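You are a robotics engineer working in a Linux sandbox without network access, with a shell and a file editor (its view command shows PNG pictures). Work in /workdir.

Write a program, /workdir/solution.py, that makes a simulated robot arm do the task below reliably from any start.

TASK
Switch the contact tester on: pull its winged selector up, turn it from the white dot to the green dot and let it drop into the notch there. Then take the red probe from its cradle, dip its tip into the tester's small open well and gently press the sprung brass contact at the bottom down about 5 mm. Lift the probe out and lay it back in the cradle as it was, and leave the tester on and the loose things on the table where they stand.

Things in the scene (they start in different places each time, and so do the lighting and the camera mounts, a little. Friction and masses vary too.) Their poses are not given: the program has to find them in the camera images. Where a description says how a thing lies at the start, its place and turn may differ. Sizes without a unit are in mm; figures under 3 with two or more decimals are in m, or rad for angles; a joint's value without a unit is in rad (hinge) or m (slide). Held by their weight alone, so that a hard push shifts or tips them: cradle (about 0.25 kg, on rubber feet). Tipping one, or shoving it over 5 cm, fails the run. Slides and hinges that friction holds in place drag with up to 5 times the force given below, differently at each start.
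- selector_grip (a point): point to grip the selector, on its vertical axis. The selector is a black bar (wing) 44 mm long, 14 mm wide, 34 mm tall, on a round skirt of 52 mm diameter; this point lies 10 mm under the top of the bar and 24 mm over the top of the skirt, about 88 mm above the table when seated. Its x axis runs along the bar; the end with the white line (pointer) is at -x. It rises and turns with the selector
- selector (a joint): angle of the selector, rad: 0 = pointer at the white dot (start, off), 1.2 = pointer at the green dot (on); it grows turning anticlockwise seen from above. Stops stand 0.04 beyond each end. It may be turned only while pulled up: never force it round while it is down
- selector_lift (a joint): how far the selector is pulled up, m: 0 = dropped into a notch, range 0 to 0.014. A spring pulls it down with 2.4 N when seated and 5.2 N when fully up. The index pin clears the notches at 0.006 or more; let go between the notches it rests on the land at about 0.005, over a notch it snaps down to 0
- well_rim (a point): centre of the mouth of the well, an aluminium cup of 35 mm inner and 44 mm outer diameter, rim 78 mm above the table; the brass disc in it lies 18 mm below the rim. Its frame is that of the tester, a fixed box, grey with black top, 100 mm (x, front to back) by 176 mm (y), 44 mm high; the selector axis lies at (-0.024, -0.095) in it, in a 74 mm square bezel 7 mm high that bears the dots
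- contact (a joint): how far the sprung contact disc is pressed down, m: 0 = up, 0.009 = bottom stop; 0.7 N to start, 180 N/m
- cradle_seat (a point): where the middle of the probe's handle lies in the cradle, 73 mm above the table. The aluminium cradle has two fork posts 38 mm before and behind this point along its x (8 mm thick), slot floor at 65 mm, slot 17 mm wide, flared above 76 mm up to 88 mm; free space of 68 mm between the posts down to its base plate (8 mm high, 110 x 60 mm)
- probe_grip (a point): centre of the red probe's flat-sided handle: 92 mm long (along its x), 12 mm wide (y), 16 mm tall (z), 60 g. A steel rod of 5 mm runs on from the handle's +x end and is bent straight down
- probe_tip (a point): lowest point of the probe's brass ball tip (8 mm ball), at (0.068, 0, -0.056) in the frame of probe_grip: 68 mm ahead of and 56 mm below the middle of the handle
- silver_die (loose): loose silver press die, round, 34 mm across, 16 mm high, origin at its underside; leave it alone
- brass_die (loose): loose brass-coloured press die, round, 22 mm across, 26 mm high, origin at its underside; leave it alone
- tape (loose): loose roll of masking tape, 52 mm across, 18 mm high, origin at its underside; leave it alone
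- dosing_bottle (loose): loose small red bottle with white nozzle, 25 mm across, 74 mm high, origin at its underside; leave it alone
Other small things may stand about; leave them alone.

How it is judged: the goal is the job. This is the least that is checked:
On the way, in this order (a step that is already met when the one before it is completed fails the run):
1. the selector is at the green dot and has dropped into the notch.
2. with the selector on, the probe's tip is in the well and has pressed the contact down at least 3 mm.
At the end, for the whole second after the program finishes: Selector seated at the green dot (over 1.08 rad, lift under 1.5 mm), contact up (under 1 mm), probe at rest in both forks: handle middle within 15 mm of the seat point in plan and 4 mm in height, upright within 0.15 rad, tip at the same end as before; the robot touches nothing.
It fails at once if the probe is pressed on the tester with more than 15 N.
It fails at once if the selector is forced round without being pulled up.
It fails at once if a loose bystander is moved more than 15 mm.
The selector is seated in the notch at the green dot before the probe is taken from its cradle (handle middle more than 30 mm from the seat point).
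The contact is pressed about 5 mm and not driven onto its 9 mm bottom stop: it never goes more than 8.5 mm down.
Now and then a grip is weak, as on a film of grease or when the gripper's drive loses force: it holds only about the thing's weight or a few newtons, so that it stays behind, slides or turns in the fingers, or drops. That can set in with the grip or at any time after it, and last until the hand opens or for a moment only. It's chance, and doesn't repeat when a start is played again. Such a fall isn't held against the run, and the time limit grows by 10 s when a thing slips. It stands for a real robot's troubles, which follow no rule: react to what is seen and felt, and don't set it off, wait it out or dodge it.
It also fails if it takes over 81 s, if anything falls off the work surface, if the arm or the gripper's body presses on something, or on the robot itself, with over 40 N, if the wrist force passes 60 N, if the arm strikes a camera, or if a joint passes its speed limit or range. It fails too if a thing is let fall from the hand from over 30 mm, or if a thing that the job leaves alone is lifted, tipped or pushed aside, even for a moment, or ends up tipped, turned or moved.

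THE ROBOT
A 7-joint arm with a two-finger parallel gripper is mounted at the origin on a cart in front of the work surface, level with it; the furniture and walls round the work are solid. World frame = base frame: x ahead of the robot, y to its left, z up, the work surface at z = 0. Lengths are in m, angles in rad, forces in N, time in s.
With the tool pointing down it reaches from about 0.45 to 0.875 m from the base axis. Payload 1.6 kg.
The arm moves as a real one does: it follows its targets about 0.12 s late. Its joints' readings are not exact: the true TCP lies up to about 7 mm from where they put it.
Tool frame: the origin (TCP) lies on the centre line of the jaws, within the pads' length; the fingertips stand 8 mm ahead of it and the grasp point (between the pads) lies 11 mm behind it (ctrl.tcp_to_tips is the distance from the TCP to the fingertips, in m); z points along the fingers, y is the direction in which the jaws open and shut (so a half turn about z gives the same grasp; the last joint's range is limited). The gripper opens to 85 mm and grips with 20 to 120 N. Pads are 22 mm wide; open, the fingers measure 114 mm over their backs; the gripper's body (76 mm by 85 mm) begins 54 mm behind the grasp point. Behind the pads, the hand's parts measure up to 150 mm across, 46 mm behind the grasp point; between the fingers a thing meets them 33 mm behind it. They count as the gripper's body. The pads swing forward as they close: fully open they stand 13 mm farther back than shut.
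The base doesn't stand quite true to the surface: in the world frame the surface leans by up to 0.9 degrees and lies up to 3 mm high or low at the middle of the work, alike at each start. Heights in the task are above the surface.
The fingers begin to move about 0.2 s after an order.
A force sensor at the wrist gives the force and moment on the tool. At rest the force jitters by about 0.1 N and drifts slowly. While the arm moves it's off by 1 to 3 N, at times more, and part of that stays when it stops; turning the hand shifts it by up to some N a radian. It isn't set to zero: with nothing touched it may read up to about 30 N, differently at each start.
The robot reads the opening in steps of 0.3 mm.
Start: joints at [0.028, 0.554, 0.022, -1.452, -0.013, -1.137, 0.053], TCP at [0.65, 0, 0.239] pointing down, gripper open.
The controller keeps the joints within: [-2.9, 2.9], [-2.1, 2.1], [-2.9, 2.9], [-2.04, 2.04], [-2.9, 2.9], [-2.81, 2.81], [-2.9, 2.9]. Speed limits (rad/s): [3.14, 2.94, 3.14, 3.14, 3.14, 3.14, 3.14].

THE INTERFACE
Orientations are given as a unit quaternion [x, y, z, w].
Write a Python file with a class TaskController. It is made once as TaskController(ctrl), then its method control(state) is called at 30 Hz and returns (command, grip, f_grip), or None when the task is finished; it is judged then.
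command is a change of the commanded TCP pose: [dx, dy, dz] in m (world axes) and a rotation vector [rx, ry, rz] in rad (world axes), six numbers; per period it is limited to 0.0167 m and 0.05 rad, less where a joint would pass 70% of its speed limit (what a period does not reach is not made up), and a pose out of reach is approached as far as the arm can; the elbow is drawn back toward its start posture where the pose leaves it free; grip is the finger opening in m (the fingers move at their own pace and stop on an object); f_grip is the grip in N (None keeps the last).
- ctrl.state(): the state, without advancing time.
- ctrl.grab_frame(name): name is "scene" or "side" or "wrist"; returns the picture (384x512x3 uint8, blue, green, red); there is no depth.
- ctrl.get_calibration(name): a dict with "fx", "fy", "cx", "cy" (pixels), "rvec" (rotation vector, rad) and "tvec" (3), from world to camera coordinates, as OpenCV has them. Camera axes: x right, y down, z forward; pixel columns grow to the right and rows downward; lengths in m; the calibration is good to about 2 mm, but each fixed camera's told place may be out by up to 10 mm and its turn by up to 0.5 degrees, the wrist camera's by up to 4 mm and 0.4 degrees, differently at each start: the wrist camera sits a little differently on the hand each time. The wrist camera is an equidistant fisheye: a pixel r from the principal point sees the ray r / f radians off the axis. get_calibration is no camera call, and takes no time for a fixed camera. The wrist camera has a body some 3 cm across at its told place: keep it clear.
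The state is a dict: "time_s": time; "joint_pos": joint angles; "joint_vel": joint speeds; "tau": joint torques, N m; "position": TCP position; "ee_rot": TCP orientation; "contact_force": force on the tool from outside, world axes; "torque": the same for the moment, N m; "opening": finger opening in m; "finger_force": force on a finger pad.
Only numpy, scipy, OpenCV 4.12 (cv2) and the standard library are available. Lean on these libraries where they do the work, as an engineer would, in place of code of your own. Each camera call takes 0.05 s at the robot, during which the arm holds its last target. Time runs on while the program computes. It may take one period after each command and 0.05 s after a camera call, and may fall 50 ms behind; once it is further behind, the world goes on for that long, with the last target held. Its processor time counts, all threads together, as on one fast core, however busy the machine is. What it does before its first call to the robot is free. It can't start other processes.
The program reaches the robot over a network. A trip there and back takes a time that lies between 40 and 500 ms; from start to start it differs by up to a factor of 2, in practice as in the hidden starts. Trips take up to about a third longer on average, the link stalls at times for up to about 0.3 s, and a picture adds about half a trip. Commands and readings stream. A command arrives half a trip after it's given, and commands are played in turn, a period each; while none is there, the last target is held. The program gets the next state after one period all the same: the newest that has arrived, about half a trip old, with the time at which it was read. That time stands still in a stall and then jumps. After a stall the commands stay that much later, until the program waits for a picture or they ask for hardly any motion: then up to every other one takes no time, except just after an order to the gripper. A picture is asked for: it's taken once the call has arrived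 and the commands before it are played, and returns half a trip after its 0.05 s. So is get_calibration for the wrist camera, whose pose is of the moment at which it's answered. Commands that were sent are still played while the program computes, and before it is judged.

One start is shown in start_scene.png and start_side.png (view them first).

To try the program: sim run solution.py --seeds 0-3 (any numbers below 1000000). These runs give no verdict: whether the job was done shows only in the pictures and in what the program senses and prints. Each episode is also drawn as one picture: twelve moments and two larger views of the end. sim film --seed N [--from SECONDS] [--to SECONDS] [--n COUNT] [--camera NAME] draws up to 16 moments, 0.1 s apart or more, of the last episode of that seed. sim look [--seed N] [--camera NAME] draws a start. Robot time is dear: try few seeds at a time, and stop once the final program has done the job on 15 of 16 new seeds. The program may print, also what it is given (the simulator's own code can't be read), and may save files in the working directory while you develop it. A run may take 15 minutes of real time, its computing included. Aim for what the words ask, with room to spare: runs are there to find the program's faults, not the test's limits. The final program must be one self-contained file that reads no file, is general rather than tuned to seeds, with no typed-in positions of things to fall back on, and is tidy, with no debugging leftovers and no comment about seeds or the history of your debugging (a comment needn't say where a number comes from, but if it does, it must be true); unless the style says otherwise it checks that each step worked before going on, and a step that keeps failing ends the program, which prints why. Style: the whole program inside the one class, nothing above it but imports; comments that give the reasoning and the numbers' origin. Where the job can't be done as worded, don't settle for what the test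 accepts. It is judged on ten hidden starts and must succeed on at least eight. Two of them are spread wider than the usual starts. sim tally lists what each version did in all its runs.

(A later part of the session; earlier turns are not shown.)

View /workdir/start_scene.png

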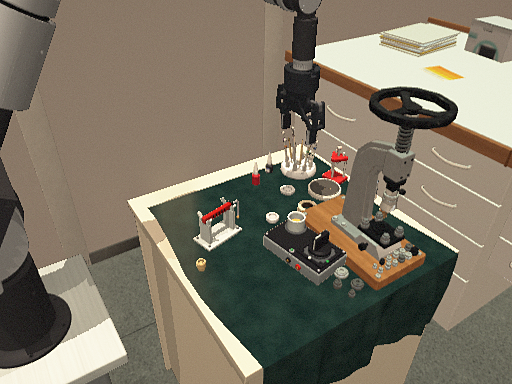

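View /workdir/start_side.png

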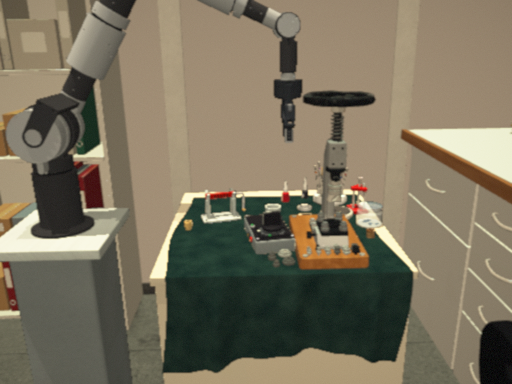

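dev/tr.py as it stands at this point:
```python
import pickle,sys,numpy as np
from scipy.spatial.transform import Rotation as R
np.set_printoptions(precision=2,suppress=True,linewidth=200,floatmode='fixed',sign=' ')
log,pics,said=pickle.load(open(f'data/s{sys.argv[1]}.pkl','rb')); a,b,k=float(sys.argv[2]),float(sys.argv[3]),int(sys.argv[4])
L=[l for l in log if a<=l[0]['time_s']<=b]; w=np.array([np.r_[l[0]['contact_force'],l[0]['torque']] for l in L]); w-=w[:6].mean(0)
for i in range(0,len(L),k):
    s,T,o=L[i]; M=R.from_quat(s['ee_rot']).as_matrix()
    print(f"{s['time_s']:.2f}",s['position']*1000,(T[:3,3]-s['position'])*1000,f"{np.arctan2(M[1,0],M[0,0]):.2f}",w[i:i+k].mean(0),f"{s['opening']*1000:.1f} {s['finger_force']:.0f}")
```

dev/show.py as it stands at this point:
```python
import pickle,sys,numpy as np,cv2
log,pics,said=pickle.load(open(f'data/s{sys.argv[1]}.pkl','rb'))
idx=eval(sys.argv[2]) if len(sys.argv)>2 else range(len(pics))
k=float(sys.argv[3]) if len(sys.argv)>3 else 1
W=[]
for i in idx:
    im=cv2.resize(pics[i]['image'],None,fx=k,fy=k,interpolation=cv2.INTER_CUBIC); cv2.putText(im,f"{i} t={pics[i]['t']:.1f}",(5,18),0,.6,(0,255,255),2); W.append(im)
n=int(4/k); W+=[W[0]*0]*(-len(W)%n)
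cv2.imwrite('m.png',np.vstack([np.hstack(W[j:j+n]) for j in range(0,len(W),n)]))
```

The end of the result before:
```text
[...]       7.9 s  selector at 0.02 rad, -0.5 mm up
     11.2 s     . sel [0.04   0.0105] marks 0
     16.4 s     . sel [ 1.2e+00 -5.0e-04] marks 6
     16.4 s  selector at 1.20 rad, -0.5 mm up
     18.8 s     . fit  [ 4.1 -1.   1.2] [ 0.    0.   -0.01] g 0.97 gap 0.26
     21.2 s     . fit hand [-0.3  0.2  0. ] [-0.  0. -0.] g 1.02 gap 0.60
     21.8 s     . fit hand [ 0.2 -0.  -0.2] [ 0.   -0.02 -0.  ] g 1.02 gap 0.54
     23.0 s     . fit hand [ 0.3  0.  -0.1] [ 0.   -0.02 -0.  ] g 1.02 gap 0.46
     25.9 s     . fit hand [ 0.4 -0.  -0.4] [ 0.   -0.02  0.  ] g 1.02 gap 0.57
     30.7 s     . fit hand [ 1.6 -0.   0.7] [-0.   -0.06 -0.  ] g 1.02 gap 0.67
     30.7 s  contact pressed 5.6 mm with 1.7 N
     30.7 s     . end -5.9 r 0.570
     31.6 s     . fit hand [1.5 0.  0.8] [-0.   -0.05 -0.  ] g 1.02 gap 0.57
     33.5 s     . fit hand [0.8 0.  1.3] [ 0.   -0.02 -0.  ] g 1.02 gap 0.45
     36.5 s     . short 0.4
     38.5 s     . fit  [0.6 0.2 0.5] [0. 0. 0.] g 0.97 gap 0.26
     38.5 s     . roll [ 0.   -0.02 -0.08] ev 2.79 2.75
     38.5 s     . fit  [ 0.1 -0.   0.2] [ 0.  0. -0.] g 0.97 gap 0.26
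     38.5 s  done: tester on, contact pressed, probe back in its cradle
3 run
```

```bash
cd /workdir; python3 dev/tr.py 5 10.1 15 4; python3 dev/tr.py 4 9.9 12.5 6;  python3 dev/show.py 4 "[0,5,6,9,10,13]" 1.33
```

View /workdir/m.png

```text
10.22 [ 513.93 -230.24   89.94] [ 0.16  0.76 -0.07] -0.08 [ 0.02 -0.04 -0.04 -0.00  0.00 -0.00] 13.7 27
10.35 [ 513.91 -230.27   89.93] [ 0.19  0.79 -0.06] -0.08 [-0.08 -0.01 -0.02 -0.00  0.01 -0.00] 13.7 27
10.49 [ 513.92 -230.23   89.89] [ 0.18  0.75 -0.03] -0.08 [-1.05  0.10  0.01  0.02  0.17 -0.04] 13.7 27
10.62 [ 513.97 -230.27   90.11] [ 0.13  0.79 -0.24] -0.07 [-0.96 -0.35 -0.17 -0.10  0.17 -0.02] 13.7 27
10.75 [ 513.98 -230.20   90.23] [ 0.12  0.72 -0.36] -0.03 [-0.63 -0.47 -0.07 -0.13  0.12  0.00] 13.7 27
10.88 [ 513.94 -230.20   90.26] [ 0.15  0.72 -0.39] 0.03 [-0.95 -0.67  0.30 -0.12  0.10  0.02] 13.7 27
11.03 [ 513.91 -230.18   90.27] [ 0.19  0.70 -0.40] 0.12 [-0.62 -0.39  0.43 -0.11  0.10  0.07] 13.7 27
11.16 [ 513.91 -230.14   90.28] [ 0.18  0.66 -0.41] 0.22 [-0.72 -0.46 -0.09 -0.09  0.10  0.11] 13.7 27
11.29 [ 513.90 -230.10   90.31] [ 0.20  0.62 -0.44] 0.34 [-1.05 -0.13 -0.07 -0.07  0.10  0.15] 13.7 27
11.42 [ 513.88 -230.09   90.32] [ 0.22  0.61 -0.45] 0.46 [-1.23 -0.21  0.15 -0.05  0.12  0.18] 13.7 27
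11.56 [ 513.82 -230.06   90.32] [ 0.28  0.58 -0.45] 0.59 [-0.97 -0.06  0.38 -0.03  0.13  0.21] 13.7 27
11.69 [ 513.80 -230.04   90.34] [ 0.30  0.56 -0.47] 0.72 [-1.70 -0.48  0.22 -0.01  0.15  0.25] 13.7 27
11.82 [ 513.75 -230.05   90.35] [ 0.35  0.57 -0.48] 0.83 [-1.36 -0.66  0.28  0.00  0.15  0.26] 13.7 27
11.96 [ 513.71 -230.04   90.36] [ 0.39  0.56 -0.49] 0.92 [-1.06 -0.16  0.06 -0.00  0.12  0.28] 13.7 27
12.09 [ 513.64 -230.03   90.64] [ 0.45  0.55 -0.77] 0.92 [ 0.08  1.44  0.41  0.35 -0.03  0.33] 13.7 27
12.22 [ 513.64 -230.08   90.94] [ 0.45  0.59 -1.07] 0.84 [-0.71  2.03  0.32  0.44  0.08  0.33] 13.7 27
12.36 [ 513.68 -230.06   90.70] [ 0.41  0.58 -0.83] 0.75 [-0.52  1.31  0.12  0.34  0.06  0.32] 13.7 27
12.68 [ 513.76 -230.05   90.27] [ 0.33  0.57 -0.41] 0.71 [-1.43  0.40  0.18  0.17  0.19  0.31] 13.7 27
12.82 [ 513.76 -230.05   90.14] [ 0.34  0.57 -0.28] 0.71 [-1.74  0.27  0.26  0.11  0.24  0.30] 13.7 27
12.95 [ 513.78 -230.05   90.12] [ 0.32  0.57 -0.25] 0.71 [-1.74  0.26  0.14  0.11  0.24  0.24] 13.7 27
13.08 [ 513.79 -229.97   90.05] [ 0.31  0.49 -0.18] 0.73 [-3.28 -0.83 -0.12 -0.14  0.54  0.24] 13.7 27
13.21 [ 513.85 -229.98   89.61] [ 0.25  0.50  0.26] 0.78 [-2.76 -1.84 -0.16 -0.35  0.42  0.26] 13.7 27
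13.34 [ 513.82 -229.97   89.38] [ 0.27  0.49  0.49] 0.86 [-2.75 -2.02  0.36 -0.37  0.41  0.26] 13.7 27
13.48 [ 513.79 -229.95   89.46] [ 0.31  0.47  0.41] 0.95 [-2.93 -2.14  0.45 -0.35  0.42  0.27] 13.7 27
13.61 [ 513.76 -229.96   89.50] [ 0.33  0.48  0.37] 1.03 [-2.91 -2.05  0.22 -0.35  0.44  0.28] 13.7 27
13.75 [ 513.74 -229.96   89.51] [ 0.35  0.48  0.36] 1.09 [-2.67 -2.16  0.36 -0.34  0.44  0.27] 13.7 27
13.88 [ 513.69 -229.97   89.49] [ 0.41  0.49  0.29] 1.11 [-1.64 -1.30  0.27 -0.16  0.21  0.28] 13.7 27
14.02 [ 513.63 -229.99   89.70] [ 0.51  0.51 -1.92] 1.12 [-1.15 -0.79  0.37 -0.06  0.16  0.29] 13.7 27
14.15 [ 513.64 -230.01   89.80] [ 0.57  0.52 -5.66] 1.12 [-2.03 -0.69  0.67 -0.04  0.30  0.29] 13.7 27
14.28 [ 513.66 -229.99   87.65] [ 0.62  0.49 -6.91] 1.12 [-2.23 -0.91  0.99 -0.07  0.38  0.28] 13.7 27
14.41 [ 513.76 -229.98   83.77] [ 0.54  0.48 -4.40] 1.12 [-2.32 -0.98  1.87 -0.11  0.36  0.29] 13.7 27
14.55 [ 513.83 -230.00   80.39] [ 0.47  0.51 -1.02] 1.12 [-2.40 -0.89  3.27 -0.08  0.39  0.29] 13.7 27
14.68 [ 513.86 -230.01   79.44] [ 0.44  0.51 -0.07] 1.12 [-2.74  0.80  4.63  0.33  0.40  0.30] 13.7 28
14.81 [ 514.31 -228.91   79.50] [-0.01 -0.59 -0.13] 1.12 [-2.23  4.24  5.55  0.93  0.28  0.33] 22.0 0
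14.95 [ 514.68 -228.59   79.64] [-0.38 -0.91  4.09] 1.12 [-2.07  4.18  5.41  0.93  0.29  0.33] 39.7 0
9.94 [ 490.26   28.03   87.59] [ 0.26  0.13  0.12] -0.16 [-0.00  0.00  0.00  0.00  0.00  0.00] 13.7 26
10.14 [ 490.29   28.02   87.64] [ 0.23  0.14  0.07] -0.16 [-0.30  0.54 -0.05  0.10  0.08  0.00] 13.7 26
10.34 [ 490.34   28.09   87.71] [ 0.18  0.08 -0.01] -0.14 [-1.78 -1.80 -0.20 -0.34  0.28 -0.01] 13.7 26
10.54 [ 490.33   28.14   87.82] [ 0.19  0.02 -0.12] -0.07 [-1.19 -1.85 -0.06 -0.32  0.22 -0.02] 13.7 26
10.74 [ 490.35   28.17   87.87] [ 0.17 -0.01 -0.17] 0.06 [-1.12 -2.01 -0.22 -0.30  0.22 -0.04] 13.7 26
10.94 [ 490.34   28.19   87.90] [ 0.18 -0.03 -0.19] 0.22 [-0.85 -1.26  0.16 -0.27  0.20 -0.04] 13.7 26
11.14 [ 490.30   28.23   87.91] [ 0.21 -0.07 -0.21] 0.40 [-0.81 -1.54  0.13 -0.24  0.20 -0.06] 13.7 26
11.34 [ 490.30   28.28   87.94] [ 0.22 -0.12 -0.24] 0.59 [-0.64 -1.02 -0.23 -0.22  0.21 -0.06] 13.7 26
11.54 [ 490.29   28.25   87.96] [ 0.23 -0.09 -0.26] 0.77 [-0.40 -1.05 -0.32 -0.19  0.21 -0.07] 13.7 26
11.74 [ 490.24   28.28   87.94] [ 0.27 -0.11 -0.24] 0.91 [-0.45 -1.22  0.16 -0.18  0.23 -0.06] 13.7 26
11.94 [ 490.23   28.28   87.93] [ 0.29 -0.11 -0.22] 1.00 [-0.41 -1.27  0.16 -0.19  0.27 -0.06] 13.7 26
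12.14 [ 490.22   28.29   87.77] [ 0.30 -0.12 -0.07] 1.04 [-0.89 -0.62  0.05 -0.10  0.40 -0.06] 13.7 26
12.33 [ 490.21   28.23   87.79] [ 0.35 -0.06 -2.99] 1.04 [-1.48  1.07  0.40  0.24  0.52 -0.04] 13.7 27
```

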